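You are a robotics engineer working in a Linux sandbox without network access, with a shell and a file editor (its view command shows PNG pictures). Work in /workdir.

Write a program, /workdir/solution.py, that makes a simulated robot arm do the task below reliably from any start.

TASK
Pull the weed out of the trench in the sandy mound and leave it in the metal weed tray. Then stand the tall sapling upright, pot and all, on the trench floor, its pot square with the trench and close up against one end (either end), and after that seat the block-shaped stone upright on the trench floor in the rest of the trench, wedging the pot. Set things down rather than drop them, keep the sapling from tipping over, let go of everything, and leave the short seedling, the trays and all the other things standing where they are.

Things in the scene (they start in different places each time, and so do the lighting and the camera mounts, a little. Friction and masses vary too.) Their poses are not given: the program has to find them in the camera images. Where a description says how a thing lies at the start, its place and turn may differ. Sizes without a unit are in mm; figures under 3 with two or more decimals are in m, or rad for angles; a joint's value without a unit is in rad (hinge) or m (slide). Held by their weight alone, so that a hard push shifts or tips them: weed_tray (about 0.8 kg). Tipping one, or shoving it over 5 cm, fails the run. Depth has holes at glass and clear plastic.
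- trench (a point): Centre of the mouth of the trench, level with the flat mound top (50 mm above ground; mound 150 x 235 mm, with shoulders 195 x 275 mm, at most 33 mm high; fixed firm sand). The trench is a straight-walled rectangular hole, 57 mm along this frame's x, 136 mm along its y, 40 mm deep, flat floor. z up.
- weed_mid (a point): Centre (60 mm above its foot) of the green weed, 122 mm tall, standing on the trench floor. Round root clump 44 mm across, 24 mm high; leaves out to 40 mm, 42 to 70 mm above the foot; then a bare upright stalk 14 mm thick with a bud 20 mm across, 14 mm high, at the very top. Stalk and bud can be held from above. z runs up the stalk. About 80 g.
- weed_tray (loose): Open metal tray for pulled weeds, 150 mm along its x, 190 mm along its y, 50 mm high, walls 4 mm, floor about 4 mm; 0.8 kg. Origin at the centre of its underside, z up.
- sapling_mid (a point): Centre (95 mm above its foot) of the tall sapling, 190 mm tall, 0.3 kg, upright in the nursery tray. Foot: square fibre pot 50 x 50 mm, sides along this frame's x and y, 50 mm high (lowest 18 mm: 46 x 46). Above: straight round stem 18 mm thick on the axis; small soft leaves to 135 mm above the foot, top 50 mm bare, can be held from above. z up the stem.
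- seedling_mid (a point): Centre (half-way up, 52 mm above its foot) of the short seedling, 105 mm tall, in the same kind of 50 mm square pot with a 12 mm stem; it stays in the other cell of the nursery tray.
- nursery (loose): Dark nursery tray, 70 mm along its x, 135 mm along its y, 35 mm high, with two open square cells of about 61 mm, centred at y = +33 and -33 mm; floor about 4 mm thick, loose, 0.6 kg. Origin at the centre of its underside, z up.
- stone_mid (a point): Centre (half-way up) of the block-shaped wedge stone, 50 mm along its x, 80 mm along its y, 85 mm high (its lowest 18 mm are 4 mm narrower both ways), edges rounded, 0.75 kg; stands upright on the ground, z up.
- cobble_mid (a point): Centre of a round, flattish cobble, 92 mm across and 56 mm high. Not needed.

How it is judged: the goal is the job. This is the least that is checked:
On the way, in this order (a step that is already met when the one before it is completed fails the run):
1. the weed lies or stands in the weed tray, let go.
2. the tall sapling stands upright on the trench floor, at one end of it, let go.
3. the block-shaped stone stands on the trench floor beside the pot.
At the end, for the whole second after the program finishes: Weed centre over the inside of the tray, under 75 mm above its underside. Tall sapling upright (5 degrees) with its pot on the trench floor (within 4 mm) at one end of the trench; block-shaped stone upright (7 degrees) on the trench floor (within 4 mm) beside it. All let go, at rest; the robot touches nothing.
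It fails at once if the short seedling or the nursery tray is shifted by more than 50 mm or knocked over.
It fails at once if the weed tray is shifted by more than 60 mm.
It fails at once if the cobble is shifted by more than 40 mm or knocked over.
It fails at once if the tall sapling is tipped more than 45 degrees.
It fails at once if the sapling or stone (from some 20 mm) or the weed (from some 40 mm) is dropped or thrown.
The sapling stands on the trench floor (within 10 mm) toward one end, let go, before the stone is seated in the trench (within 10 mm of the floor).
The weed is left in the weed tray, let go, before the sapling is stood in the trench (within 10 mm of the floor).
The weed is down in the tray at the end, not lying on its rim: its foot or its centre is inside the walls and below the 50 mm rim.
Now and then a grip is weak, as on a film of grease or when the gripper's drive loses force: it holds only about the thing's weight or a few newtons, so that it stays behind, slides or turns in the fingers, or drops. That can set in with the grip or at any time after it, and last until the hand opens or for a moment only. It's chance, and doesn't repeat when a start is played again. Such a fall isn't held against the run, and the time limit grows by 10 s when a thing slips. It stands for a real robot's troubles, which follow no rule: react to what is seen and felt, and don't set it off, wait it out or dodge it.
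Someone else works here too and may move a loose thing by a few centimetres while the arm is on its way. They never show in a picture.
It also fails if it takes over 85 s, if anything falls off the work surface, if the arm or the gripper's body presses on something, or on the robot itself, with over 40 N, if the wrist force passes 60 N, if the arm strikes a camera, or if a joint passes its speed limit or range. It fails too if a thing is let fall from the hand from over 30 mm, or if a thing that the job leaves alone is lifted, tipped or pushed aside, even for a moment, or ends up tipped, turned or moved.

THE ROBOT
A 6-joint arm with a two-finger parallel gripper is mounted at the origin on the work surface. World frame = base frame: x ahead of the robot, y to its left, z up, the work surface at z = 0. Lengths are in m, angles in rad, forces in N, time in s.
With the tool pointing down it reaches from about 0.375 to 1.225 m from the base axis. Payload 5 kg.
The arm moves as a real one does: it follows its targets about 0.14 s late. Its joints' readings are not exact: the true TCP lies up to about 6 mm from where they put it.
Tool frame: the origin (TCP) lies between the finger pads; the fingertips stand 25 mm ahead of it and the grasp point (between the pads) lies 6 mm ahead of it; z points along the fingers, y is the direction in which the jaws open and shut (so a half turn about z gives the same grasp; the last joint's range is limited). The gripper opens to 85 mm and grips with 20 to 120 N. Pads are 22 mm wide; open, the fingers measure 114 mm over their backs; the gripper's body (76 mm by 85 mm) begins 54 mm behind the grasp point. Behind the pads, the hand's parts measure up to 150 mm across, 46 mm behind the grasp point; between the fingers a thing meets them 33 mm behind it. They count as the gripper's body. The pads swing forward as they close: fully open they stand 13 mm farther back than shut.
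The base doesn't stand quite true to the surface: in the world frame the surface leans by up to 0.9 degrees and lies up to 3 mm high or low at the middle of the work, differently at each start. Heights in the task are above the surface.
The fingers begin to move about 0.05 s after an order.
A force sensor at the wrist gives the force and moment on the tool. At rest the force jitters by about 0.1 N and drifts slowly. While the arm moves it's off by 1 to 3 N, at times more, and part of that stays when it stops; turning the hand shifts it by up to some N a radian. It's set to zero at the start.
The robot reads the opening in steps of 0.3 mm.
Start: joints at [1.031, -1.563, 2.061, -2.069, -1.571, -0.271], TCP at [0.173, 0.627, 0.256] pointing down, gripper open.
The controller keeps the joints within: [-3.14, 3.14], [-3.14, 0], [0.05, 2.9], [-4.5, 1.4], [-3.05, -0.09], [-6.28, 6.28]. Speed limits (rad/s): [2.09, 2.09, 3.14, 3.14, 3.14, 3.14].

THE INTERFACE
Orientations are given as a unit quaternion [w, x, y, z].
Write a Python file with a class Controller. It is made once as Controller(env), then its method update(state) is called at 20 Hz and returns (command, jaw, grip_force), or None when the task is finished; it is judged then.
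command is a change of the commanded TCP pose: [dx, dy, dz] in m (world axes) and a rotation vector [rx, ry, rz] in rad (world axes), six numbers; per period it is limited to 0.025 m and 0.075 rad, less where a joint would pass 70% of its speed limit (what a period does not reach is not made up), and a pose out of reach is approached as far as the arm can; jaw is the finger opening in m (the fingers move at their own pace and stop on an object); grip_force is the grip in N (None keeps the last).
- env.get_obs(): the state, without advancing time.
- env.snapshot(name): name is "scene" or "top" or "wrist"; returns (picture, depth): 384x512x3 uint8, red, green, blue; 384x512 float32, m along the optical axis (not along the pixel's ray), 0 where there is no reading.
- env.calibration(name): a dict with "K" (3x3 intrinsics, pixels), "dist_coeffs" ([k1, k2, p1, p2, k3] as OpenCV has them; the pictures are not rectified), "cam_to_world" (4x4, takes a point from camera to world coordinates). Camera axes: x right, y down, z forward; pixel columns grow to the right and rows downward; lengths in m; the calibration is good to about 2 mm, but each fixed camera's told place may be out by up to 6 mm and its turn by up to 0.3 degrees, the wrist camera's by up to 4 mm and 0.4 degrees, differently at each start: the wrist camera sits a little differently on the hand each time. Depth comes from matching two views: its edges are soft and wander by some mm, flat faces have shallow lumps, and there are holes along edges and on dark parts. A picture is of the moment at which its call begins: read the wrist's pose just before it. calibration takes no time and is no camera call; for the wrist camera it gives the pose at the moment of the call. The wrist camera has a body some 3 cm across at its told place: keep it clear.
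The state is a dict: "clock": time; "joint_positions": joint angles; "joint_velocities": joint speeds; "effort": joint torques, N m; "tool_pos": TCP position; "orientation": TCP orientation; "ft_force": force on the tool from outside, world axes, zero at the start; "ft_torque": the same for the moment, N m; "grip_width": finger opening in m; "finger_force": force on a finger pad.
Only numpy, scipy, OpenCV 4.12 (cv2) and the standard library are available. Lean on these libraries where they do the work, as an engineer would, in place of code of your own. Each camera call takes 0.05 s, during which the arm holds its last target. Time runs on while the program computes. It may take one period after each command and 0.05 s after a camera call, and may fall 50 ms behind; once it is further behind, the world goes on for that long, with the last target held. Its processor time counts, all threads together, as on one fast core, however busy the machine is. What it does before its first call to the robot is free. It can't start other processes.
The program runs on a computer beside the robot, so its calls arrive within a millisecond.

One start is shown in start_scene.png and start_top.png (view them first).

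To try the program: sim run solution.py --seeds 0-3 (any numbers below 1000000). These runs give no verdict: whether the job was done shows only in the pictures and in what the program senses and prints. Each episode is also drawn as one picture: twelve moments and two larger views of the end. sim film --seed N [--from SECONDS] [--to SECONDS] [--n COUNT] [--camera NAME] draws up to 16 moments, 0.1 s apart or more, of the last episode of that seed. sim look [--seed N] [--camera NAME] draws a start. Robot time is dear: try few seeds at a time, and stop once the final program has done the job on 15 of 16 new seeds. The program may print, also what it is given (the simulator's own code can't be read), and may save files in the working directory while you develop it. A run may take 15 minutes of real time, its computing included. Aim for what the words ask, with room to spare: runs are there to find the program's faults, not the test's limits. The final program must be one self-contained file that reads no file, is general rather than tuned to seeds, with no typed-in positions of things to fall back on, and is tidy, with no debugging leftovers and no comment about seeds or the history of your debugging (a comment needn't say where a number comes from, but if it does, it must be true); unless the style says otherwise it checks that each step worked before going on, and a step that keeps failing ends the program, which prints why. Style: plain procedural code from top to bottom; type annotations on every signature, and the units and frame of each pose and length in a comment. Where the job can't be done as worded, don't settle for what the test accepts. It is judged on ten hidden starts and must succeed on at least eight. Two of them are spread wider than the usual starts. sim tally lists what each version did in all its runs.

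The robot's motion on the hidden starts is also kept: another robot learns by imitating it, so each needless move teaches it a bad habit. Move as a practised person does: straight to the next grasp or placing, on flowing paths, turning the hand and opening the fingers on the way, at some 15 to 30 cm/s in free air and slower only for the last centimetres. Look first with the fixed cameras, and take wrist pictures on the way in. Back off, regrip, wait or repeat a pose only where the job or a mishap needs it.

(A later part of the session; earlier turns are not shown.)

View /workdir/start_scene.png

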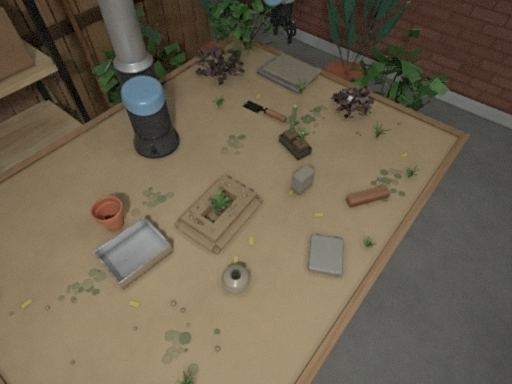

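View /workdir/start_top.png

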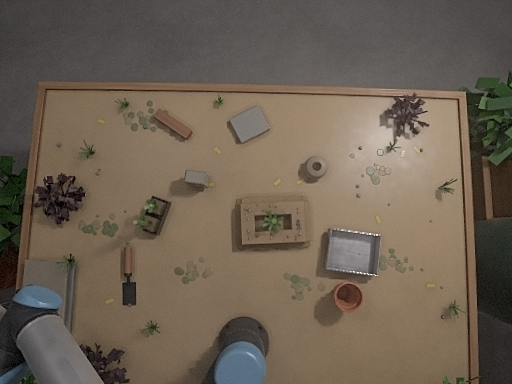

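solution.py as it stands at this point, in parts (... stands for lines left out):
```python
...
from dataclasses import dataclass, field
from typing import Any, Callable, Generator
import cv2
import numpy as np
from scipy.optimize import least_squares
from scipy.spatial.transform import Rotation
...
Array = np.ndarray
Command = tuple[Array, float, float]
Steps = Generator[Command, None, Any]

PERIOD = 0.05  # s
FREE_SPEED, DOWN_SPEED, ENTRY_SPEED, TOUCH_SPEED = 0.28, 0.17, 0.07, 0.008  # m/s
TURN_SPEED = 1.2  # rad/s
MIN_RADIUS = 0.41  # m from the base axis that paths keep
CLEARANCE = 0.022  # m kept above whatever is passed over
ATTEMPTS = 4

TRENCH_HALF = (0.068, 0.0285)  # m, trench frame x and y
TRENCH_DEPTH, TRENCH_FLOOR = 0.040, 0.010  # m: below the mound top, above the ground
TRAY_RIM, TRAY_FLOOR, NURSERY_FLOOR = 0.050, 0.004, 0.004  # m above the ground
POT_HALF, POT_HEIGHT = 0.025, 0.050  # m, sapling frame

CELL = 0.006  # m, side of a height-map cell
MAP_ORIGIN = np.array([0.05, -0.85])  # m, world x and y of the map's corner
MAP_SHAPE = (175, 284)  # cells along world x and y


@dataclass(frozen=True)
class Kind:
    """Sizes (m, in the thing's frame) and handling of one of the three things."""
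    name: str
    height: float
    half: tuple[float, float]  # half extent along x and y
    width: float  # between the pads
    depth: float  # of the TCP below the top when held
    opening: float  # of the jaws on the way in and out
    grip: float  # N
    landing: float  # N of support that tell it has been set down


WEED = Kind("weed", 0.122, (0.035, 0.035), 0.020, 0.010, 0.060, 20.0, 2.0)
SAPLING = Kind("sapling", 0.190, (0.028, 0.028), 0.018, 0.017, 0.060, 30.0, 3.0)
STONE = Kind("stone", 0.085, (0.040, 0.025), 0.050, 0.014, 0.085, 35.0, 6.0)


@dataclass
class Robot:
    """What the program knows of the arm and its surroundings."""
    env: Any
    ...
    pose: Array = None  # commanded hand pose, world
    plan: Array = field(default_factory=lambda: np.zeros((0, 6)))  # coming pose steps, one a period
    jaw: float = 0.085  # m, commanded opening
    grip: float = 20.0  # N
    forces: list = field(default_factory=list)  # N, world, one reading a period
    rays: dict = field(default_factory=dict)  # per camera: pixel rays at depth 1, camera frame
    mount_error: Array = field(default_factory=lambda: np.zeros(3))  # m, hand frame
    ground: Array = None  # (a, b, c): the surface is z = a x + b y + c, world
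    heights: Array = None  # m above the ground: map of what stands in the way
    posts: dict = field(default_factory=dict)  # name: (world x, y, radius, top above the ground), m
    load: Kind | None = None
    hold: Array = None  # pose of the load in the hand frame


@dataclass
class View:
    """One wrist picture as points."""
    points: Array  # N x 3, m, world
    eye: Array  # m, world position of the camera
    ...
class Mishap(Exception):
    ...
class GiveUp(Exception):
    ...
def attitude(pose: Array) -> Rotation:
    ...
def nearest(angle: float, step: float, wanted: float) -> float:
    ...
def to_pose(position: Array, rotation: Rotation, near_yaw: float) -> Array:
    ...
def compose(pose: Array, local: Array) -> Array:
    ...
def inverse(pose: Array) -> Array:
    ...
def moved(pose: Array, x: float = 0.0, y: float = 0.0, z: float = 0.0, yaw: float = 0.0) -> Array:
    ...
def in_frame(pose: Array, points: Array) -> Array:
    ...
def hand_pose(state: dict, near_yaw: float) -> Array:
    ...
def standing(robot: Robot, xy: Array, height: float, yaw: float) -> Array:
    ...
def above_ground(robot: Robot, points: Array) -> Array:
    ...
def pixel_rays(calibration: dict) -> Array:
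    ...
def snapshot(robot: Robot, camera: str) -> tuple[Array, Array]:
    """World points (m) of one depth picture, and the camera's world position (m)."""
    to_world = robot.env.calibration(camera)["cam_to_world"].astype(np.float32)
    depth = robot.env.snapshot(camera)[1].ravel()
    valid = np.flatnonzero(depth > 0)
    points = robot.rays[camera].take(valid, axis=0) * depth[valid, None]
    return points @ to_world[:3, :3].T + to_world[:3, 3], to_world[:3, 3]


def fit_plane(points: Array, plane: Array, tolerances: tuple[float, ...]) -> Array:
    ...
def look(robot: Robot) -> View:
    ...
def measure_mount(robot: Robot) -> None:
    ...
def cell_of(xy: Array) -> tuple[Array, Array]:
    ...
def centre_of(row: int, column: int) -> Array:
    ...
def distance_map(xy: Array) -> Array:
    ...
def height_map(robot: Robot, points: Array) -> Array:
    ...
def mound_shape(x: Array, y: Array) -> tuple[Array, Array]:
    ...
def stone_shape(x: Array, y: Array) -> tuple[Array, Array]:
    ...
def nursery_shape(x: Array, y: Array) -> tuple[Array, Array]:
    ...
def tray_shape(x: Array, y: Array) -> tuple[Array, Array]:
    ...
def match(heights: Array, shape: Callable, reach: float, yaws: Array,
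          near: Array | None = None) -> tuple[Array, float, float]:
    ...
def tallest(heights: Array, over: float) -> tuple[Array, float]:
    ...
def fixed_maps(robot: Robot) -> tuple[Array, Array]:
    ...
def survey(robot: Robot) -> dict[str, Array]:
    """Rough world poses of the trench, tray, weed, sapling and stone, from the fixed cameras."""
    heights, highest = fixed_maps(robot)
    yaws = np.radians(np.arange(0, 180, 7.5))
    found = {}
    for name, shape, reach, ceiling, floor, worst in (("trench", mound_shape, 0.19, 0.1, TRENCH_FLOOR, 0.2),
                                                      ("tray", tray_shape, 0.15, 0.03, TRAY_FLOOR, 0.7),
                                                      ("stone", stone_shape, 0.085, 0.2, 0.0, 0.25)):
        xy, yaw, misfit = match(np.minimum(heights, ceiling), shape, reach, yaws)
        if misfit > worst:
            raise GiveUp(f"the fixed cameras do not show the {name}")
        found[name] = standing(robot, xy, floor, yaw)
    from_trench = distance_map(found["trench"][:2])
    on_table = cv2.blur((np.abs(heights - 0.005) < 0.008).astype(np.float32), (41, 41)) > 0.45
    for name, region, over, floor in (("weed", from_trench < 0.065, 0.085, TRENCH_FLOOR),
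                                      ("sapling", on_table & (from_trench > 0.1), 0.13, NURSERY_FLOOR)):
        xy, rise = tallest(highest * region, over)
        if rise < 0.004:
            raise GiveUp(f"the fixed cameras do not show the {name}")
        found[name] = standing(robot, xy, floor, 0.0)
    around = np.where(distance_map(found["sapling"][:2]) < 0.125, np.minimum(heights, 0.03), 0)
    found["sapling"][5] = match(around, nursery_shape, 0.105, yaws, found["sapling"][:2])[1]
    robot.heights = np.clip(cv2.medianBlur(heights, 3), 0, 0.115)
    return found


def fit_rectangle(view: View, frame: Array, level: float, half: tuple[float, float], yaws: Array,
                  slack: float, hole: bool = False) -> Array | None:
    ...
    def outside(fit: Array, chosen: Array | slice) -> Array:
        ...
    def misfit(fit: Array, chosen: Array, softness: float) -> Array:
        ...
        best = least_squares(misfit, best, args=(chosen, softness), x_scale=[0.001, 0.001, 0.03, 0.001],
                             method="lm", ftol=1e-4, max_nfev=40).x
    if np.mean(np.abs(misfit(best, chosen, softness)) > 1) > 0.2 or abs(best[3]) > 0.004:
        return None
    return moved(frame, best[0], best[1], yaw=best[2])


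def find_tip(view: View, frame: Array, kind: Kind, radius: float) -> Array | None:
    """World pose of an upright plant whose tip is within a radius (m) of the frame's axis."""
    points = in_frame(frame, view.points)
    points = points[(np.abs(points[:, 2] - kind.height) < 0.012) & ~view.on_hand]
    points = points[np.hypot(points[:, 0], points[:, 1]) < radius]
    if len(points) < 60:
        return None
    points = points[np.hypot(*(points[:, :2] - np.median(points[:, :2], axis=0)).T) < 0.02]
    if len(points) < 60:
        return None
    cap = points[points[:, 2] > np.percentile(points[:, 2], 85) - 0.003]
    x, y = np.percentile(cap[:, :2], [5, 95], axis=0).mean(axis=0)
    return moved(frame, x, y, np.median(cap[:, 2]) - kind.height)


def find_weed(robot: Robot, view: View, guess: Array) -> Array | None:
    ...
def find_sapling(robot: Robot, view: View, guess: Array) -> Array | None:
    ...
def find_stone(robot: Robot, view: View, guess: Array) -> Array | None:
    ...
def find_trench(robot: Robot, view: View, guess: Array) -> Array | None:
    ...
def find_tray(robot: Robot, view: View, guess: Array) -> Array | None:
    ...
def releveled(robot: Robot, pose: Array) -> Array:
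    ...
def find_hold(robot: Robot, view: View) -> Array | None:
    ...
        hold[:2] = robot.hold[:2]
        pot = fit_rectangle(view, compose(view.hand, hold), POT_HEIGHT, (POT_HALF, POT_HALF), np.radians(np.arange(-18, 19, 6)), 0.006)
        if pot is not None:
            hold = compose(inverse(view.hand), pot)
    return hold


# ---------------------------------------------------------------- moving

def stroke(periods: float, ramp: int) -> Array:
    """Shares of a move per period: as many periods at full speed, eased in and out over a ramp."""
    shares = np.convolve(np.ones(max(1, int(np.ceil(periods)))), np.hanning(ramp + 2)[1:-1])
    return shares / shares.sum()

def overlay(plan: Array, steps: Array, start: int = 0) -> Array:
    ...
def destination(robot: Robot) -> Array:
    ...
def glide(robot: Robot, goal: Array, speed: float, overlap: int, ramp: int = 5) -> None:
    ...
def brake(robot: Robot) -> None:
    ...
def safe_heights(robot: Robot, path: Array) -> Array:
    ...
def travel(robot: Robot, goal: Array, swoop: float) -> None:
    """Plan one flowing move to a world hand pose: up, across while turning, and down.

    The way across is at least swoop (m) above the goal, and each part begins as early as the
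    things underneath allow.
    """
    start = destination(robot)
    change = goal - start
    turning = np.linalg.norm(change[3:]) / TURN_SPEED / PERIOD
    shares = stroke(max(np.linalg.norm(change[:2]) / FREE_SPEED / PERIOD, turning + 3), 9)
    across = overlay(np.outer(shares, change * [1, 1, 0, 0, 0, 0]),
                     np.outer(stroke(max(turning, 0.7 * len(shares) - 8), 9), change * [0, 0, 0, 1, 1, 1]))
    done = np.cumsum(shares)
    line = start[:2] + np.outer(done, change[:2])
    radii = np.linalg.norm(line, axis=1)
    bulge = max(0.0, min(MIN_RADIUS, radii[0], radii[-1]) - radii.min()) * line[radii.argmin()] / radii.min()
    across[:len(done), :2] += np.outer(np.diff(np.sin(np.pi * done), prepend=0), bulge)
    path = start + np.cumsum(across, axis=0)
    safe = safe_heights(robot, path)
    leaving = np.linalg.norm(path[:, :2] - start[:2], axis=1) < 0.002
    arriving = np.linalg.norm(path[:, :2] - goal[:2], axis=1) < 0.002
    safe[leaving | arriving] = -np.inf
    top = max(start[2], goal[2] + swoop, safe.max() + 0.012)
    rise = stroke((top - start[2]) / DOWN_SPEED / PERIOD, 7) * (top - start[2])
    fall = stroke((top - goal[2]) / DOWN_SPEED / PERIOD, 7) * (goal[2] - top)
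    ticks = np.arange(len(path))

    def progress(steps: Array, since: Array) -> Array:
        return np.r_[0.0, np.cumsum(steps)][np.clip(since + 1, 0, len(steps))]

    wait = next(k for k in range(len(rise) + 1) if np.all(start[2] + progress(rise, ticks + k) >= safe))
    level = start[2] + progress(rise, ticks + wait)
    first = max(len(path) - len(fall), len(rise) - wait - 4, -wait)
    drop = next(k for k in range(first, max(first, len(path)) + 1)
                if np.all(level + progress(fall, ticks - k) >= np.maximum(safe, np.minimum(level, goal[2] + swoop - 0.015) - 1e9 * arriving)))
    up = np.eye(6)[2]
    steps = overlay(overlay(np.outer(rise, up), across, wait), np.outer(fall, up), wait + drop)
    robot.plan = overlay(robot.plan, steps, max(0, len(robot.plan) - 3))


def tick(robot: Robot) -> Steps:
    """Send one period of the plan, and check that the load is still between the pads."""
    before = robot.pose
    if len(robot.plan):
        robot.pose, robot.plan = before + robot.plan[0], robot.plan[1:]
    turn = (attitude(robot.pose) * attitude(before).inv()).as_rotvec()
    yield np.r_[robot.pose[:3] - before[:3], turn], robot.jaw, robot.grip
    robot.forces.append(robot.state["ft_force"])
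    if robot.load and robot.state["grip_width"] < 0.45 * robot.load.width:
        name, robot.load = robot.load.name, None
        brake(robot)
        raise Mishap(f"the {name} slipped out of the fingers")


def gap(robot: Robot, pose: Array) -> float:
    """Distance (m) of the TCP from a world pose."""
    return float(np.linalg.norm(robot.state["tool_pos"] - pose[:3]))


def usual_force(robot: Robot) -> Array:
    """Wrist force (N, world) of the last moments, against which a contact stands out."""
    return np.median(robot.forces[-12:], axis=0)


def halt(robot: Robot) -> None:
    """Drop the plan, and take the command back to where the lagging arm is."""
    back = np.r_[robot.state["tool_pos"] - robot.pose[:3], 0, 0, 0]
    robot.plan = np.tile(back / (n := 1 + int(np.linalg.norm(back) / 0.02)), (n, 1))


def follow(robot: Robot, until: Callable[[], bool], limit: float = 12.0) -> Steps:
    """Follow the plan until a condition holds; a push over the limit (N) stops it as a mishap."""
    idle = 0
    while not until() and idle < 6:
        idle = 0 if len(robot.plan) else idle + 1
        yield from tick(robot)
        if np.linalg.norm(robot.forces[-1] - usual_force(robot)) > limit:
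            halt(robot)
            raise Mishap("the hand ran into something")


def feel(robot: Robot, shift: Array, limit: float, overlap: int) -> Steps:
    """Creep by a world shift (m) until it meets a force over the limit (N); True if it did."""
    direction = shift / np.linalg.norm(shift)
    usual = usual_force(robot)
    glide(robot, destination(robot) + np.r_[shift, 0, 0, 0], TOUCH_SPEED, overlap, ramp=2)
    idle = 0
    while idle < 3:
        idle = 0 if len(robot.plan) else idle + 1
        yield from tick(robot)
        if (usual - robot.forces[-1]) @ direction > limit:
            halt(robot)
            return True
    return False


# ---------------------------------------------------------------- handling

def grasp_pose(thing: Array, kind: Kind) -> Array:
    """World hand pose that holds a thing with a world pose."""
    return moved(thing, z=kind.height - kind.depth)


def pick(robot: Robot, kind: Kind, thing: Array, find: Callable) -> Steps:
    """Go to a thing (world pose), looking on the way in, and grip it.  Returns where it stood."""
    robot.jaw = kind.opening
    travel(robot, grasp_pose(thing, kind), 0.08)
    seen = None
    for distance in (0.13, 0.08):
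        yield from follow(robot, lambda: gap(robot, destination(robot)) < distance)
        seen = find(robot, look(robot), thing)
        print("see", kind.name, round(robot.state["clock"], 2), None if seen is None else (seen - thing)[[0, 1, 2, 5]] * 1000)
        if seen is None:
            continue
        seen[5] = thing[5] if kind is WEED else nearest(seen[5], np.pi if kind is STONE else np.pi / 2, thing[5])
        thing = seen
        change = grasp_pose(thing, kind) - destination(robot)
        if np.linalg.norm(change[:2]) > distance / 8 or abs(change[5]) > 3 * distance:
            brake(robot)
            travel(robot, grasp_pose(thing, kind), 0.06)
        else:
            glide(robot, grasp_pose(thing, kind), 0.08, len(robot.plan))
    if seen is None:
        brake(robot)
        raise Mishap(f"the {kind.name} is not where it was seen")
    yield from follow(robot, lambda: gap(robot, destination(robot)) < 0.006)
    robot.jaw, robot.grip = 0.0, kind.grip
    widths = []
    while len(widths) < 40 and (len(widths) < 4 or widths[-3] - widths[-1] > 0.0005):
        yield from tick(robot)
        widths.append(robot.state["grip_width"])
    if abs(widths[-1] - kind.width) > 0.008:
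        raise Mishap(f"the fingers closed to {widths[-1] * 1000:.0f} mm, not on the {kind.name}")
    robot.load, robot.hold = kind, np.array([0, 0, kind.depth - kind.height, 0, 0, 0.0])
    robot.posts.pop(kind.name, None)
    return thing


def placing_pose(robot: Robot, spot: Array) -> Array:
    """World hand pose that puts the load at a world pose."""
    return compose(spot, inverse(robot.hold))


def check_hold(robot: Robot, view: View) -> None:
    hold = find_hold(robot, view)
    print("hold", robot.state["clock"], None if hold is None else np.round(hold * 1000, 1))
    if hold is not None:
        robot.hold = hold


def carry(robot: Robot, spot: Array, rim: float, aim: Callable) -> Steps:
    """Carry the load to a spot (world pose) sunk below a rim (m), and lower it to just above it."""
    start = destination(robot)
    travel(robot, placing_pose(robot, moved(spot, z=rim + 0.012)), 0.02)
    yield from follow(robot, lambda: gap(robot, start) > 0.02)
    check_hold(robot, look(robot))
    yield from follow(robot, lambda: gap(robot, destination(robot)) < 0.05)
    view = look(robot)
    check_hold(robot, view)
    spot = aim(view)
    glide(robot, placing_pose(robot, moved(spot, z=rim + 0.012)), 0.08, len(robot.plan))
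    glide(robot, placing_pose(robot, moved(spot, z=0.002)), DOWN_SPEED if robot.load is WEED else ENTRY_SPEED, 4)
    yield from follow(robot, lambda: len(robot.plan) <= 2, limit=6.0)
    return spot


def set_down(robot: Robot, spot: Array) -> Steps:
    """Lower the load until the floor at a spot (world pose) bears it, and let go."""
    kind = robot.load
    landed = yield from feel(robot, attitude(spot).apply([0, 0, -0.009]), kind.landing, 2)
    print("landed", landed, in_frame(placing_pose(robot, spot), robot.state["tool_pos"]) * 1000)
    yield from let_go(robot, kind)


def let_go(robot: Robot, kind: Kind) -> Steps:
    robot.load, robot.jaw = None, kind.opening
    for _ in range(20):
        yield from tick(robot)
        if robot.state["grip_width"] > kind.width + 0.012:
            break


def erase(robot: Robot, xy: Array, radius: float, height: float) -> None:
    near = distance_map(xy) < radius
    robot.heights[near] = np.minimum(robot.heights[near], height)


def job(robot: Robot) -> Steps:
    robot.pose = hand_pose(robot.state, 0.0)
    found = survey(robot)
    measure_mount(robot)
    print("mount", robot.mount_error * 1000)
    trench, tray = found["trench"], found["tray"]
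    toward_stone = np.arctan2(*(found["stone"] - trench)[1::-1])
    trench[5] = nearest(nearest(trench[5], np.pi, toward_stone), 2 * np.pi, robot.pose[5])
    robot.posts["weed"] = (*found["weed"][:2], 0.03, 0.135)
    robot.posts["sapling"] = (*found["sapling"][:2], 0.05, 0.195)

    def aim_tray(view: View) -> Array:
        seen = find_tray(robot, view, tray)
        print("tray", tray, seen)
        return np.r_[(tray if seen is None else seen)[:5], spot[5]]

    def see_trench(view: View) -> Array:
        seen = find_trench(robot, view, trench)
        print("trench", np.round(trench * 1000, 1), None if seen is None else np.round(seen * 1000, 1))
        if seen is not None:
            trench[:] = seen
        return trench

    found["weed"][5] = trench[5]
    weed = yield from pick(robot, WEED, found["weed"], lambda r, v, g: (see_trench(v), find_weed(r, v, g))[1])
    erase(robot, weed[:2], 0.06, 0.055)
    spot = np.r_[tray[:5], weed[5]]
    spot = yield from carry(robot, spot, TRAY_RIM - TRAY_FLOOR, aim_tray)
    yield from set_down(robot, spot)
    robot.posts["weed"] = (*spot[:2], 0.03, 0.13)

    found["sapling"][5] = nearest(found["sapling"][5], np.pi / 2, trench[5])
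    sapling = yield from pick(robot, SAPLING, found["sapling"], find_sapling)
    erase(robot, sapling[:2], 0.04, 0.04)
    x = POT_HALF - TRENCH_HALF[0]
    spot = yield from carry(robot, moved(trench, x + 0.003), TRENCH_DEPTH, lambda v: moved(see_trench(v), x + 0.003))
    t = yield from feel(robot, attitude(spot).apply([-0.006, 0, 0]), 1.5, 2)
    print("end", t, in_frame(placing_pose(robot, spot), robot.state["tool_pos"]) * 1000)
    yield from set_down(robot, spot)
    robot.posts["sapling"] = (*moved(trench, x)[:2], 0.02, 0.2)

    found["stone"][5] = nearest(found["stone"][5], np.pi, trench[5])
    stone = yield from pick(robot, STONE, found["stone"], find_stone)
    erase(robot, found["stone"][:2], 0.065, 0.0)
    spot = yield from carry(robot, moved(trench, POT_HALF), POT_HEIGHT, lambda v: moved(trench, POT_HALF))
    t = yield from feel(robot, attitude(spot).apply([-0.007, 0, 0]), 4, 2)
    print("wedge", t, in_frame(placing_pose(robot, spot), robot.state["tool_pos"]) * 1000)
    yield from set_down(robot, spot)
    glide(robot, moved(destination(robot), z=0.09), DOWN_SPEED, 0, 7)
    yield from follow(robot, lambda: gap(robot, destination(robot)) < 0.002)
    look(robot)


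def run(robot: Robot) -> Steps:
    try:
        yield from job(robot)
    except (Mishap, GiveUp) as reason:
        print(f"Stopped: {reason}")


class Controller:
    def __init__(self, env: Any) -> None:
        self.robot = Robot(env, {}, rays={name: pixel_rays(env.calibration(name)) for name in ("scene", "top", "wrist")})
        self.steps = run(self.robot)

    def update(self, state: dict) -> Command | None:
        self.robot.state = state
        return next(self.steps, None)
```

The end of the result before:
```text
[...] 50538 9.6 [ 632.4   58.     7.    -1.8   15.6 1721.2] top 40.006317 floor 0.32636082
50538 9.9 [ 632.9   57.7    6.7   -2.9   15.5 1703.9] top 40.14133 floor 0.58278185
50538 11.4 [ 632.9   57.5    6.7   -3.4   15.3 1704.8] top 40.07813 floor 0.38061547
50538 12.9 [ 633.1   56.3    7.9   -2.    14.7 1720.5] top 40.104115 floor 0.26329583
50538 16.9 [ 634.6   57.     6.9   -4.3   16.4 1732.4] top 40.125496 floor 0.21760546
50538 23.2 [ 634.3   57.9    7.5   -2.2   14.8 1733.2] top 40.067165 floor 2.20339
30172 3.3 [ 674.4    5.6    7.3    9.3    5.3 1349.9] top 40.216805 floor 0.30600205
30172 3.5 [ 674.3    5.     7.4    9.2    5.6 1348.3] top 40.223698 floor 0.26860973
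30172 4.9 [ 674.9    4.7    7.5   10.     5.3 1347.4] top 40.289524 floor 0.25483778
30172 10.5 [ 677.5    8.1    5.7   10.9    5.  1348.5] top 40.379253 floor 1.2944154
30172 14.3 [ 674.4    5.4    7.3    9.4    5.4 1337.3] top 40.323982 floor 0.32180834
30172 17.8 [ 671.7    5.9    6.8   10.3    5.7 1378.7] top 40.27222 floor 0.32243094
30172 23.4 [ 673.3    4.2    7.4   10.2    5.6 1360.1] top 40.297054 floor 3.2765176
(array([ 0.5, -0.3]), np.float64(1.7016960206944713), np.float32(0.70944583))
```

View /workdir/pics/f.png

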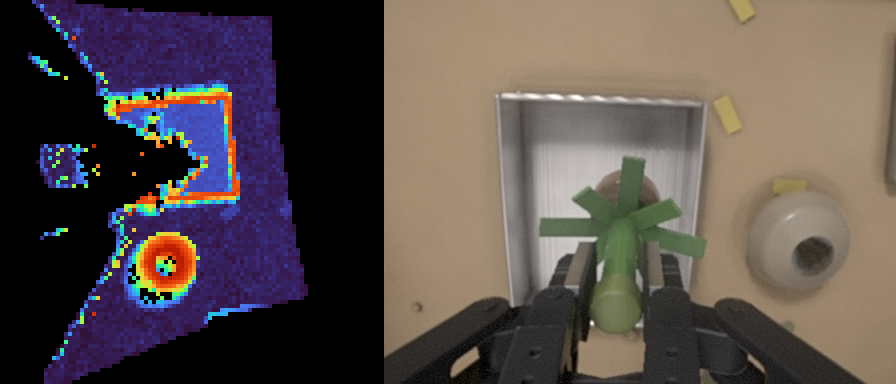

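```bash
cd /workdir; python3 - <<'E'
s=open('solution.py').read()
head=s[:s.index('def find_tip(')]
head=head.replace("0.060, 30.0, 3.0)","0.060, 40.0, 3.0)").replace("0.085, 35.0, 6.0)","0.085, 40.0, 6.0)")
head=head.replace("CLEARANCE = 0.022","CLEARANCE = 0.018")
head=head.replace('''    ground: Array = None''','''    depth_scale: float = 1.0  # corrects the wrist camera's depth
    ground: Array = None''')
head=head.replace('''    load: Kind | None = None
    hold: Array = None  # pose of the load in the hand frame
''','''    poses: dict = field(default_factory=dict)  # name: world pose where it was last seen
    sightings: list = field(default_factory=list)  # world poses of the trench from the wrist camera
    load: Kind | None = None
    hold: Array = None  # pose of the load in the hand frame
    squeeze: float = 0.0  # N on a pad just after the load was gripped
''')
head=head.replace('''    points = robot.rays[camera].take(valid, axis=0) * depth[valid, None]
''','''    scale = robot.depth_scale if camera == "wrist" else 1.0
    points = robot.rays[camera].take(valid, axis=0) * (depth[valid, None] * scale)
''')
tail='''def find_tip(view: View, frame: Array, kind: Kind) -> Array | None:
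    """World pose of an upright plant that stands about level with a world frame, and near it."""
    points = in_frame(frame, view.points)
    points = points[(points[:, 2] > kind.height - 0.012) & ~view.on_hand]
    points = points[(np.hypot(points[:, 0], points[:, 1]) < 0.07) & (points[:, 2] < kind.height + 0.025)]
    if len(points) < 60:
        return None
    points = points[np.hypot(*(points[:, :2] - np.median(points[:, :2], axis=0)).T) < 0.02]
    if len(points) < 60:
        return None
    cap = points[points[:, 2] > np.percentile(points[:, 2], 85) - 0.003]
    low, high = np.percentile(cap[:, :2], [5, 95], axis=0)
    rise = np.median(cap[:, 2]) - kind.height
    if abs(rise) > 0.008 or np.any(np.abs(high - low - 0.8 * kind.width) > 0.4 * kind.width):
        return None
    return moved(frame, *(low + high) / 2, rise)


def find_block(view: View, frame: Array) -> Array | None:
    """World pose of the upright stone that stands about level with a world frame, and near it."""
    points = in_frame(frame, view.points)
    points = points[(np.abs(points[:, 2] - STONE.height) < 0.009) & ~view.on_hand]
    centre = np.zeros(3)
    for radius in (0.085, 0.06, 0.052):
        top = points[np.hypot(*(points[:, :2] - centre[:2]).T) < radius]
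        if len(top) < 500:
            return None
        centre = np.median(top, axis=0)
    frame = moved(frame, centre[0], centre[1], centre[2] - STONE.height)
    return fit_rectangle(view, frame, STONE.height, STONE.half, np.radians(np.arange(-90, 90, 9)), 0.01)


def find_upright(robot: Robot, view: View, kind: Kind, guess: Array) -> Array | None:
    """World pose of an upright thing near a guessed one; of like yaws, the nearest to the guess."""
    frame = np.r_[guess[:3], standing(robot, guess[:2], 0.0, guess[5])[3:]]
    if kind is STONE:
        return find_block(view, frame)
    plant = find_tip(view, frame, kind)
    if kind is SAPLING and plant is not None:
        pot = fit_rectangle(view, plant, POT_HEIGHT, (POT_HALF, POT_HALF), np.radians(np.arange(-42, 45, 6)), 0.003)
        plant[5] = plant[5] if pot is None else pot[5]
    return plant


def note_trench(robot: Robot, view: View) -> None:
    """Refine the trench's pose, and the depth scale by the mound's known height."""
    guess = robot.poses["trench"]
    seen = fit_rectangle(view, standing(robot, guess[:2], TRENCH_FLOOR, guess[5]), TRENCH_DEPTH, TRENCH_HALF,
                         np.radians([-5, 0, 5]), 0.01, hole=True)
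    if seen is None:
        return
    robot.sightings.append(seen)
    robot.poses["trench"] = np.r_[np.median(robot.sightings, axis=0)[:2], seen[2:5], np.median(robot.sightings, axis=0)[5]]
    x, y, z = in_frame(seen, view.points[::7]).T
    top = z[(np.abs(x) < 0.11) & (np.abs(y) < 0.07) & (np.abs(z - TRENCH_DEPTH) < 0.003)]
    stretch = (np.median(top) + TRENCH_FLOOR) / (TRENCH_DEPTH + TRENCH_FLOOR)
    robot.depth_scale = float(np.clip(robot.depth_scale / stretch, 0.98, 1.02))


def note_tray(robot: Robot, view: View) -> None:
    """Bring the tray's pose up to date."""
    guess, points = robot.poses["tray"], view.points[::3]
    heights = height_map(robot, points[above_ground(robot, points) < TRAY_RIM + 0.008])
    xy, yaw, misfit = match(np.minimum(heights, 0.03), tray_shape, 0.15, guess[5] + np.radians(np.arange(-18, 19, 6)), guess[:2])
    xy, yaw = (xy, yaw) if misfit < 0.8 else (guess[:2], guess[5])
    robot.poses["tray"] = standing(robot, xy, TRAY_FLOOR, yaw)


def note_obstacles(robot: Robot, view: View) -> None:
    """Bring the part of the map that the view shows up to date."""
    seen = cv2.medianBlur(height_map(robot, view.points[::4][~view.on_hand[::4]]), 3)
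    robot.heights = np.where(seen >= 0, np.minimum(seen, MAP_CEILING), robot.heights)


def find_hold(robot: Robot, view: View) -> Array | None:
    """Pose of the load in the hand frame, or None if it is not seen between the fingers."""
    kind = robot.load
    local = in_frame(view.hand, view.points)
    local = local[(np.abs(local[:, 1]) < kind.width / 2 - 0.004) & (local[:, 2] < 0.028) & (local[:, 2] > -0.08)]
    x, _, z = local.T
    if kind is STONE:
        top = local[(np.abs(x - 0.012) < 0.02) & (z > -0.028)]
        if len(top) < 300:
            return None
        a, _, c = fit_plane(top[::3], np.array([0, 0, np.median(top[:, 2])]), (0.01, 0.003, 0.0015))
        lid = np.array([0.0, 0.0, c, 0.0, -np.arctan(a), 0.0])
        x, _, z = in_frame(lid, local).T
        face = x[(np.abs(z + 0.016) < 0.008) & (x > 0.02)]
        return moved(lid, x=np.median(face) - STONE.half[0] if len(face) > 30 else 0.0, z=-kind.height)
    stem = z[(np.abs(x) < 0.025) & (z > -0.028)]
    if len(stem) < 100:
        return None
    tip = np.median(stem[stem > np.percentile(stem, 92) - 0.002])
    if kind is WEED:
        return np.array([0.0, 0.0, tip - kind.height, 0.0, 0.0, 0.0])
    bare = (np.abs(z - tip + 0.025) < 0.02) & (np.abs(x) < 0.04) & (np.abs(local[:, 1]) < 0.003)
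    if bare.sum() < 50:
        return None
    lean, side = np.polyfit(z[bare] - tip, x[bare], 1)
    hold = moved(np.array([side - kind.width / 2, 0.0, tip, 0.0, np.arctan(lean), 0.0]), z=-kind.height, yaw=robot.hold[5])
    pot = fit_rectangle(view, compose(view.hand, hold), POT_HEIGHT, (POT_HALF, POT_HALF), np.radians(np.arange(-18, 19, 6)), 0.006)
    return hold if pot is None else compose(inverse(view.hand), pot)


'''
mv=s[s.index('# ---------------------------------------------------------------- moving'):s.index('def tick(')]
rest='''def tick(robot: Robot) -> Steps:
    """Send one period of the plan, and check that the load is still between the pads."""
    before = robot.pose
    if len(robot.plan):
        robot.pose, robot.plan = before + robot.plan[0], robot.plan[1:]
    turn = (attitude(robot.pose) * attitude(before).inv()).as_rotvec()
    yield np.r_[robot.pose[:3] - before[:3], turn], robot.jaw, robot.grip
    robot.forces.append(robot.state["ft_force"])
    if robot.load and robot.state["grip_width"] < 0.6 * robot.load.width:
        name, robot.load = robot.load.name, None
        brake(robot)
        raise Mishap(f"the {name} slipped out of the fingers")


def gap(robot: Robot, pose: Array, axes: int = 3) -> float:
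    """Distance (m) of the TCP from a world pose; with 2 axes, seen from above."""
    return float(np.linalg.norm(robot.state["tool_pos"][:axes] - pose[:axes]))


def usual_force(robot: Robot) -> Array:
    """Wrist force (N, world) of the last moments, against which a contact stands out."""
    return np.median(robot.forces[-12:], axis=0)


def halt(robot: Robot) -> None:
    """Drop the plan, and take the command back to where the lagging arm is."""
    back = np.r_[robot.state["tool_pos"] - robot.pose[:3], 0, 0, 0]
    periods = 1 + int(np.linalg.norm(back) / 0.02)
    robot.plan = np.tile(back / periods, (periods, 1))


def follow(robot: Robot, until: Callable[[], bool] = lambda: False, limit: float = 14.0) -> Steps:
    """Follow the plan to rest or until a condition holds; a push over the limit (N) is a mishap."""
    idle = 0
    while not until() and idle < 5:
        idle = 0 if len(robot.plan) else idle + 1
        yield from tick(robot)
        if np.linalg.norm(robot.forces[-1] - usual_force(robot)) > limit:
            halt(robot)
            raise Mishap("the hand ran into something")


def feel(robot: Robot, shift: Array, limit: float) -> Steps:
    """Creep by a world shift (m) until it meets a force over the limit (N); True if it did."""
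    direction = shift / np.linalg.norm(shift)
    usual = usual_force(robot)
    glide(robot, destination(robot) + np.r_[shift, 0, 0, 0], TOUCH_SPEED, 2, ramp=2)
    idle = 0
    while idle < 3:
        idle = 0 if len(robot.plan) else idle + 1
        yield from tick(robot)
        if (usual - robot.forces[-1]) @ direction > limit:
            halt(robot)
            return True
    return False


# ---------------------------------------------------------------- handling

def grasp_pose(thing: Array, kind: Kind) -> Array:
    """World hand pose that holds an upright thing with a world pose."""
    return moved(thing, z=kind.height - kind.depth)


def placing_pose(robot: Robot, spot: Array) -> Array:
    """World hand pose that puts the load at a world pose."""
    return compose(spot, inverse(robot.hold))


def load_pose(robot: Robot) -> Array:
    """Measured world pose of the load."""
    return compose(hand_pose(robot.state, robot.pose[5]), robot.hold)


def mark(robot: Robot, kind: Kind, thing: Array) -> None:
    """Remember a thing's world pose, and keep paths away from it."""
    robot.poses[kind.name] = thing
    robot.posts[kind.name] = (*thing[:2], kind.berth, above_ground(robot, thing) + kind.height)


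def close_on(robot: Robot, kind: Kind, thing: Array) -> Steps:
    """Shut the jaws on a thing with a world pose, as the hand comes to rest, and check the width."""
    yield from follow(robot, lambda: gap(robot, destination(robot)) < 0.006)
    robot.jaw, robot.grip = 0.0, kind.grip
    widths = []
    while len(widths) < 30 and (len(widths) < 4 or widths[-3] - widths[-1] > 0.0005):
        yield from tick(robot)
        widths.append(robot.state["grip_width"])
    if abs(widths[-1] - kind.width) > 0.006:
        raise Mishap(f"the fingers closed to {widths[-1] * 1000:.0f} mm, not on the {kind.name}")
    robot.load, robot.squeeze = kind, robot.state["finger_force"]
    robot.hold = compose(inverse(robot.pose), thing)
    robot.poses[kind.name] = thing
    robot.posts.pop(kind.name, None)
    beneath = distance_map(thing[:2]) < np.hypot(*kind.half) + 0.012
    robot.heights[beneath] = np.minimum(robot.heights[beneath], above_ground(robot, thing) + kind.socket)


def pick(robot: Robot, kind: Kind) -> Steps:
    """Go to an upright thing, looking at it on the way in, and grip it from above."""
    thing = robot.poses[kind.name]
    robot.jaw = kind.opening
    if gap(robot, thing, 2) < 0.008 and gap(robot, grasp_pose(thing, kind)) < 0.07:
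        glide(robot, grasp_pose(thing, kind), ENTRY_SPEED, 0)
        yield from close_on(robot, kind, thing)
        return
    travel(robot, grasp_pose(thing, kind), 0.085)
    for distance, axes, leeway in ((0.045, 2, 0.03), (0.078, 3, 0.009)):
        yield from follow(robot, lambda: gap(robot, destination(robot), axes) < distance)
        view = look(robot)
        seen = find_upright(robot, view, kind, thing)
        print("see", kind.name, round(robot.state["clock"], 2), None if seen is None else (seen - thing)[[0, 1, 2, 5]] * 1000)
        if kind is WEED:
            note_trench(robot, view)
        if seen is not None:
            thing = seen
            mark(robot, kind, thing)
            change = grasp_pose(thing, kind) - destination(robot)
            if np.linalg.norm(change[:2]) > leeway or abs(change[5]) > 15 * leeway:
                brake(robot)
                travel(robot, grasp_pose(thing, kind), 0.06)
            else:
                glide(robot, grasp_pose(thing, kind), 0.08, len(robot.plan))
        yield from tick(robot)
    if seen is None:
        brake(robot)
        raise Mishap(f"the {kind.name} is not where it was seen")
    note_obstacles(robot, view)
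    yield from close_on(robot, kind, thing)


def update_hold(robot: Robot, view: View) -> float:
    """Measure how the load sits in the hand; returns how far (m) its foot has moved there."""
    hold = find_hold(robot, view)
    print("hold", round(robot.state["clock"], 2), None if hold is None else np.round(hold * 1000, 1), round(robot.state["finger_force"]))
    if hold is None:
        name, robot.load = robot.load.name, None
        brake(robot)
        raise Mishap(f"the {name} is no longer seen between the fingers")
    slip = float(np.linalg.norm(hold[:3] - robot.hold[:3]))
    robot.hold = hold
    return slip


def carry(robot: Robot, hover: Array) -> Steps:
    """Set off with the load for a world pose, and make sure that it comes up with the hand."""
    start, kind = destination(robot), robot.load
    travel(robot, placing_pose(robot, hover), 0.008)
    if abs(above_ground(robot, load_pose(robot)) - above_ground(robot, robot.poses[kind.name])) > 0.01:
        return
    yield from follow(robot, lambda: gap(robot, start) > 0.012 or robot.state["finger_force"] < robot.squeeze / 2)
    view = look(robot) if robot.state["finger_force"] >= robot.squeeze / 2 else None
    if view is None or (before := robot.hold[2], update_hold(robot, view))[0] - robot.hold[2] > 0.004:
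        halt(robot)
        raise Mishap(f"the {kind.name} is not coming up with the hand")


def insert(robot: Robot, spot: Array, rim: float) -> Steps:
    """Carry the load to a spot (world pose) sunk below a rim (m), and lower it nearly to the floor."""
    hover, low = moved(spot, z=rim + 0.018), moved(spot, z=0.003)
    yield from carry(robot, hover)
    above = destination(robot)
    glide(robot, placing_pose(robot, low), ENTRY_SPEED, 3)
    yield from follow(robot, lambda: gap(robot, above, 2) < 0.003 and gap(robot, above) < 0.012)
    update_hold(robot, look(robot))
    change = placing_pose(robot, low) - destination(robot)
    if np.linalg.norm(change[:3]) > 0.003 or np.abs(change[3:]).max() > 0.05:
        brake(robot)
        glide(robot, placing_pose(robot, moved(spot, z=rim + 0.008)), ENTRY_SPEED, 3)
        glide(robot, placing_pose(robot, low), ENTRY_SPEED, 1)
    else:
        glide(robot, placing_pose(robot, low), ENTRY_SPEED, len(robot.plan), ramp=3)
    yield from follow(robot, lambda: len(robot.plan) <= 2, limit=5.0)


def set_down(robot: Robot, spot: Array) -> Steps:
    """Lower the load the last bit, until the floor at a spot (world pose) bears it, and let go."""
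    kind = robot.load
    remaining = in_frame(spot, compose(destination(robot), robot.hold)[:3])[2]
    landed = yield from feel(robot, attitude(spot).apply([0, 0, -max(remaining, 0) - 0.004]), kind.landing)
    print("landed", landed, in_frame(spot, load_pose(robot)[:3]) * 1000)
    mark(robot, kind, np.r_[load_pose(robot)[:2], spot[2:]])
    yield from let_go(robot, kind)


def let_go(robot: Robot, kind: Kind) -> Steps:
    """Open the jaws until they are well clear of a thing."""
    robot.load, robot.jaw = None, kind.opening
    for _ in range(20):
        yield from tick(robot)
        if robot.state["grip_width"] > min(kind.width + 0.012, kind.opening - 0.002):
            break


def rise(robot: Robot, height: float) -> Steps:
    """Take the hand straight up to a height (m) above the ground, and come to rest."""
    goal = destination(robot)
    goal[2] += max(0.0, height - above_ground(robot, goal))
    glide(robot, goal, DOWN_SPEED, 0, ramp=7)
    yield from follow(robot, lambda: gap(robot, goal) < 0.002 and not len(robot.plan))


# ---------------------------------------------------------------- the three deliveries

def deliver_weed(robot: Robot) -> Steps:
    """Set the held weed down in the middle of the tray."""
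    yaw = robot.pose[5]
    yield from carry(robot, moved(np.r_[robot.poses["tray"][:5], yaw], z=TRAY_RIM + 0.012))
    yield from follow(robot, lambda: gap(robot, destination(robot), 2) < 0.06)
    view = look(robot)
    update_hold(robot, view)
    note_tray(robot, view)
    spot = np.r_[robot.poses["tray"][:5], yaw]
    glide(robot, placing_pose(robot, moved(spot, z=TRAY_RIM + 0.012)), 0.1, len(robot.plan))
    glide(robot, placing_pose(robot, moved(spot, z=0.003)), 0.12, 5, ramp=7)
    yield from follow(robot, lambda: len(robot.plan) <= 2, limit=6.0)
    yield from set_down(robot, spot)


def deliver_sapling(robot: Robot) -> Steps:
    """Lower the held sapling into the trench, bring its pot up against the end, and let go."""
    spot = moved(robot.poses["trench"], x=POT_HALF - TRENCH_HALF[0] + 0.004)
    yield from insert(robot, spot, TRENCH_DEPTH)
    t = yield from feel(robot, attitude(spot).apply([-0.008, 0, 0]), 1.8)
    print("end", t, in_frame(spot, load_pose(robot)[:3]) * 1000)
    yield from set_down(robot, spot)


def deliver_stone(robot: Robot) -> Steps:
    """Lower the held stone midway between pot and far end, snug it against the pot, and let go."""
    trench = robot.poses["trench"]
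    pot_side = in_frame(trench, robot.poses["sapling"][:3])[0] + POT_HALF
    spot = moved(trench, x=(pot_side + TRENCH_HALF[0]) / 2)
    yield from insert(robot, spot, POT_HEIGHT)
    t = yield from feel(robot, attitude(spot).apply([-0.008, 0, 0]), 5.0)
    print("wedge", t, in_frame(spot, load_pose(robot)[:3]) * 1000)
    yield from set_down(robot, spot)


def in_place(robot: Robot, kind: Kind) -> bool:
    """Whether a thing, as last seen, is where the job wants it."""
    thing = robot.poses[kind.name]
    if kind is WEED:
        x, y, z = in_frame(robot.poses["tray"], thing[:3])
        return abs(x) < 0.075 and abs(y) < 0.055 and z < 0.025
    trench = robot.poses["trench"]
    x, y, z = in_frame(trench, thing[:3])
    skew = abs(nearest(thing[5], np.pi / 2, trench[5]) - trench[5])
    print("place", kind.name, np.round([x * 1000, y * 1000, z * 1000, np.degrees(skew)], 1))
    limit = POT_HALF - TRENCH_HALF[0] + 0.004 if kind is SAPLING else TRENCH_HALF[0]
    return -TRENCH_HALF[0] < x < limit and abs(y) < 0.01 and abs(z) < 0.004 and skew < 0.1


# ---------------------------------------------------------------- mishaps

def put_back(robot: Robot) -> Steps:
    """After a mishap with the load in hand: if it has hardly left its place, set it down there."""
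    yield from follow(robot, limit=40.0)
    update_hold(robot, look(robot))
    source, now = robot.poses[robot.load.name], load_pose(robot)
    x, y, z = in_frame(source, now[:3])
    if np.hypot(x, y) < 0.008 and z < 0.035:
        if z > 0.004:
            glide(robot, placing_pose(robot, moved(source, z=0.003)), ENTRY_SPEED, 0)
            yield from follow(robot, lambda: len(robot.plan) <= 2, limit=6.0)
        if z > 0.002:
            yield from set_down(robot, source)
        else:
            yield from let_go(robot, robot.load)


def locate(robot: Robot, kind: Kind) -> Steps:
    """Find a thing that is not in the hand: where it should be, or wherever it has got to."""
    last = robot.poses[kind.name]
    view = look(robot)
    seen = find_upright(robot, view, kind, last) if gap(robot, last, 2) < 0.06 else None
    if seen is None:
        yield from let_go(robot, kind)
        yield from rise(robot, 0.28)
        view = look(robot)
        raise GiveUp("lost")
    mark(robot, kind, seen)


def move_thing(robot: Robot, kind: Kind, deliver: Callable[[Robot], Steps]) -> Steps:
    """Pick a thing and deliver it, see that it is in place, and try again if it is not."""
    for attempt in range(ATTEMPTS):
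        try:
            if attempt and robot.load:
                yield from put_back(robot)
            if attempt and not robot.load:
                yield from let_go(robot, kind)
                yield from follow(robot)
                yield from locate(robot, kind)
                if in_place(robot, kind):
                    return
            if not robot.load:
                yield from pick(robot, kind)
            yield from deliver(robot)
            if kind is STONE:
                yield from rise(robot, 0.16)
            yield from locate(robot, kind)
            if in_place(robot, kind):
                return
            raise Mishap(f"the {kind.name} has not come to stand where it should")
        except Mishap as mishap:
            print(f"{robot.state['clock']:.1f} s: {mishap}")
    raise GiveUp(f"the {kind.name} could not be put in place in {ATTEMPTS} attempts")


def job(robot: Robot) -> Steps:
    """The whole task."""
    robot.pose = hand_pose(robot.state, 0.0)
    robot.poses = poses = survey(robot)
    measure_mount(robot)
    # The stone gets the end nearer to it; the wrist camera then stays clear of the sapling.
    toward_stone = np.arctan2(*(poses["stone"] - poses["trench"])[1::-1])
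    yaw = nearest(nearest(poses["trench"][5], np.pi, toward_stone), 2 * np.pi, robot.pose[5])
    poses["trench"][5] = poses["weed"][5] = yaw
    poses["sapling"][5] = nearest(poses["sapling"][5], np.pi / 2, yaw)
    poses["stone"][5] = nearest(poses["stone"][5], np.pi, yaw)
    for kind in (WEED, SAPLING, STONE):
        mark(robot, kind, poses[kind.name])

    yield from move_thing(robot, WEED, deliver_weed)
    yield from move_thing(robot, SAPLING, deliver_sapling)
    yield from move_thing(robot, STONE, deliver_stone)
    print("Done.")


def run(robot: Robot) -> Steps:
    """The job, ended with the reason if it cannot be done."""
    try:
        yield from job(robot)
    except GiveUp as reason:
        print(f"Stopped: {reason}")


'''+s[s.index('class Controller'):]
s=head+tail+mv+rest
s=s.replace('''    grip: float  # N
    landing''','''    socket: float  # how high its surroundings reach above its foot where it starts
    berth: float  # radius about its axis that passing things keep out of
    grip: float  # N
    landing''')
s=s.replace("0.060, 20.0, 2.0)","0.060, 0.042, 0.03, 20.0, 2.0)").replace("0.060, 40.0, 3.0)","0.060, 0.034, 0.02, 40.0, 3.0)").replace("0.085, 40.0, 6.0)","0.085, 0.0, 0.075, 40.0, 6.0)")
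s=s.replace("np.clip(cv2.medianBlur(heights, 3), 0, 0.115)","np.clip(cv2.medianBlur(heights, 3), 0, MAP_CEILING)").replace("MAP_SHAPE = (175, 284)  # cells along world x and y","MAP_SHAPE = (175, 284)  # cells along world x and y\nMAP_CEILING = 0.11  # m; the plants, which are taller, are kept track of as posts")
s=s.replace("safe.max() + 0.012","safe.max() + 0.008")
open('solution.py','w').write(s)
E
cat solution.py devtail.py > dev.py; sim run dev.py --seeds 10-15 | grep -v -E "drawn"
```

```text
seed 10: ran (27.97 s, 0.12 s of it while the program computed)
  peaks (forces smoothed over 0.04 s; joint_speed as a share of its limit): {'wrist_N': 12.18, 'joint_speed': 0.5}
  printed:
    see weed 3.27 [  2.974 -12.398  -1.006   0.   ]
    see weed 3.52 [ 0.36  -0.566 -0.249 -0.   ]
    hold 4.83 [   0.    0. -112.    0.    0.    0.] 20
    hold 6.97 [   0.    0. -112.    0.    0.    0.] 20
    landed True [-0.049 -0.01  -0.805]
    see sapling 11.68 [  -7.848   -5.832    0.806 -127.837]
    see sapling 11.88 [  0.051  -0.371   0.078 -24.452]
    hold 13.22 [   1.8    0.9 -173.3   -0.   -51.3   36.6] 39
    hold 15.93 [   1.9    0.5 -173.4   -0.   -51.3   28. ] 39
    end True [-3.626 -0.258  2.763]
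    landed True [-3.523 -0.26   1.115]
    place sapling [-41.7  -0.8   0.3   1.1]
    see stone 19.98 [ 0.507 -4.23   1.577 85.743]
    see stone 20.18 [-0.391 -0.369 -0.092 -1.372]
    hold 21.52 [ -1.1   0.  -71.1   0.   -0.4   0. ] 44
    hold 23.48 [ -1.3   0.  -71.1   0.    1.8   0. ] 43
    wedge True [-5.363 -0.576  2.481]
    landed True [-5.142 -0.929  0.952]
    place stone [22.  -0.7  0.9  0.2]
    Done.
    dump data/r44544.pkl
seed 11: ran (26.3 s, 0.15 s of it while the program computed)
  peaks (forces smoothed over 0.04 s; joint_speed as a share of its limit): {'wrist_N': 12.17, 'joint_speed': 0.36}
  printed:
    see weed 3.3 [ 4.885 -7.483 -3.911  0.   ]
    see weed 3.55 [-0.507 -0.599  1.058 -0.   ]
    hold 4.85 [   0.     0.  -111.9    0.     0.     0. ] 20
    hold 6.45 [   0.     0.  -111.9    0.     0.     0. ] 20
    landed True [-0.082  0.23  -1.112]
    see sapling 11.15 [ -2.693  -0.61   -2.61  104.06 ]
    see sapling 11.4 [-0.049 -0.131  0.065  0.543]
    hold 12.75 [   1.7   -0.2 -173.1    0.   -39.9   -6.9] 39
    hold 15.15 [   1.3   -0.5 -173.2    0.   -36.3  -17.8] 39
    end True [-3.817 -0.162  2.807]
    landed True [-3.649 -0.169  0.448]
    place sapling [-41.2  -0.2  -0.3   0.2]
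    see stone 18.85 [  -0.864   -3.495   -1.845 -131.072]
    see stone 19.1 [ 0.105 -0.533 -0.131 -3.484]
    hold 20.4 [ -1.1   0.  -71.2   0.    0.2   0. ] 44
    hold 21.9 [ -1.2   0.  -71.2   0.    1.9   0. ] 44
    wedge True [-4.354 -0.524  2.559]
    landed True [-4.13  -0.774  0.329]
    place stone [22.7 -1.4  0.3  0.3]
    Done.
    dump data/r89743.pkl
seed 12: ran (26.62 s, 0.12 s of it while the program computed)
  peaks (forces smoothed over 0.04 s; joint_speed as a share of its limit): {'wrist_N': 12.62, 'joint_speed': 0.51}
  printed:
    see weed 2.83 [-1.73  -9.307  0.846  0.   ]
    see weed 3.08 [0.521 0.32  0.007 0.   ]
    hold 4.38 [   0.     0.  -111.7    0.     0.     0. ] 20
    hold 6.03 [   0.     0.  -111.7    0.     0.     0. ] 20
    landed True [-0.013  0.04  -1.669]
    see sapling 10.38 [ -1.067  -1.89    4.393 103.853]
    see sapling 10.53 [-0.905  0.032 -0.269 13.266]
    hold 11.93 [   0.6    0.5 -173.     0.   -40.1   11.1] 39
    hold 14.97 [  -0.1    0.4 -173.    -0.   -27.5    3.7] 39
    end True [-4.253  0.286  2.739]
    landed True [-4.185  0.184  0.374]
    place sapling [-41.6   0.2  -0.1   0.1]
    see stone 18.77 [  4.211 -14.258   1.909 104.486]
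    see stone 18.98 [-0.192  0.515 -0.215 -2.526]
    hold 20.32 [ -0.8   0.  -71.3   0.    0.5   0. ] 43
    hold 21.98 [ -0.8   0.  -75.3   0.   -0.4   0. ] 61
    wedge True [-4.502  0.591  2.556]
    landed True [-4.277  0.918  0.713]
    place stone [22.1  1.3  0.8  0.4]
    Done.
    dump data/r53193.pkl
seed 13: ran (25.88 s, 0.13 s of it while the program computed)
  peaks (forces smoothed over 0.04 s; joint_speed as a share of its limit): {'wrist_N': 11.0, 'joint_speed': 0.39}; upsets: ['wedge_stone was moved 32 mm at 2.2 s']
  printed:
    see weed 3.03 [-1.597 -9.124 -4.523  0.   ]
    see weed 3.28 [0.23  0.391 1.825 0.   ]
    hold 4.58 [   0.     0.  -111.9    0.     0.     0. ] 20
    hold 6.03 [   0.    0. -112.    0.    0.    0.] 20
    landed True [-0.028  0.06  -1.304]
    see sapling 10.63 [  -3.994    2.833   -0.06  -101.246]
    see sapling 10.83 [-0.159 -1.074  0.264 -4.379]
    hold 12.23 [   0.8   -0.1 -173.3    0.   -46.6   16.4] 39
    hold 14.48 [   0.2   -0.2 -173.4   -0.   -32.3    9.9] 39
    end True [-3.572  0.339  2.715]
    landed True [-3.487  0.276  0.34 ]
    place sapling [-41.2   0.   -0.2   0.7]
    see stone 18.23 [-22.311 -35.105  -1.799  52.302]
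    see stone 18.73 [-0.41   0.114 -0.167 14.04 ]
    hold 20.13 [ -1.4   0.  -71.2   0.    1.3   0. ] 43
    hold 21.38 [ -1.4   0.  -71.2   0.    1.8   0. ] 43
    wedge True [-4.801  0.672  2.431]
    landed True [-4.584  1.099  0.156]
    place stone [22.3  0.9  0.3  0.3]
    Done.
    dump data/r46246.pkl
seed 14: ran (28.28 s, 0.13 s of it while the program computed)
  peaks (forces smoothed over 0.04 s; joint_speed as a share of its limit): {'wrist_N': 14.55, 'joint_speed': 0.51}
  printed:
    see weed 3.43 [  0.618 -12.146  -1.697  -0.   ]
    see weed 3.68 [ 0.119 -0.602 -1.06   0.   ]
    hold 4.98 [   0.     0.  -112.3    0.     0.     0. ] 20
    hold 7.23 [   0.     0.  -112.3    0.     0.     0. ] 20
    landed True [ 0.032 -0.051 -0.876]
    see sapling 12.13 [ -1.882  -9.976  -2.025 143.395]
    see sapling 12.38 [-0.32  -0.445 -0.124 41.52 ]
    hold 13.73 [   1.3    0.3 -173.1   -0.   -30.7  -25.3] 39
    hold 16.38 [   0.9    0.3 -173.1    0.   -21.   -11.2] 39
    end True [-3.696 -0.274  2.778]
    landed True [-3.58  -0.404 -0.147]
    place sapling [-41.8  -0.5  -0.6   0. ]
    see stone 20.28 [-3.916 -4.065 -2.11  21.406]
    see stone 20.53 [-0.083 -0.086  0.004 15.027]
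    hold 21.83 [ -1.1   0.  -71.    0.   -0.2   0. ] 43
    hold 23.68 [ -1.1   0.  -71.    0.   -0.4   0. ] 43
    wedge True [-4.864 -0.446  2.564]
    landed True [-4.555 -0.612 -0.241]
    place stone [22.4 -0.5 -0.1  0.4]
    Done.
    dump data/r02418.pkl
seed 15: ran (26.12 s, 0.12 s of it while the program computed)
  peaks (forces smoothed over 0.04 s; joint_speed as a share of its limit): {'wrist_N': 12.63, 'joint_speed': 0.44}
  printed:
    see weed 3.08 [ 1.418 -5.581  0.278  0.   ]
    see weed 3.33 [0.506 0.667 0.425 0.   ]
    hold 4.62 [   0.    0. -112.    0.    0.    0.] 20
    hold 6.08 [   0.    0. -112.    0.    0.    0.] 20
    landed True [ 0.087 -0.145 -1.138]
    see sapling 10.38 [  0.718  -4.578   2.269 -34.578]
    see sapling 10.57 [ -0.453  -0.446  -0.345 -18.795]
    hold 11.97 [   1.     0.5 -173.1   -0.   -46.7   17.8] 39
    hold 14.18 [   0.6    0.6 -173.1   -0.   -18.7   21. ] 39
    end True [-4.245  0.329  2.72 ]
    landed True [-4.142  0.404 -0.125]
    place sapling [-42.   -0.   -0.5   0.2]
    see stone 18.38 [  0.755  -3.987   1.014 -92.035]
    see stone 18.68 [ 0.073  0.808  0.059 -1.102]
    hold 19.98 [ -0.6   0.  -71.1   0.   -0.5   0. ] 44
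    hold 21.77 [ -0.7   0.  -71.1   0.    1.8   0. ] 44
    wedge True [-3.947  0.542  2.515]
    landed True [-3.688  0.71   0.495]
    place stone [22.4  0.6  0.6  0.1]
    Done.
    dump data/r21334.pkl
6 run
```

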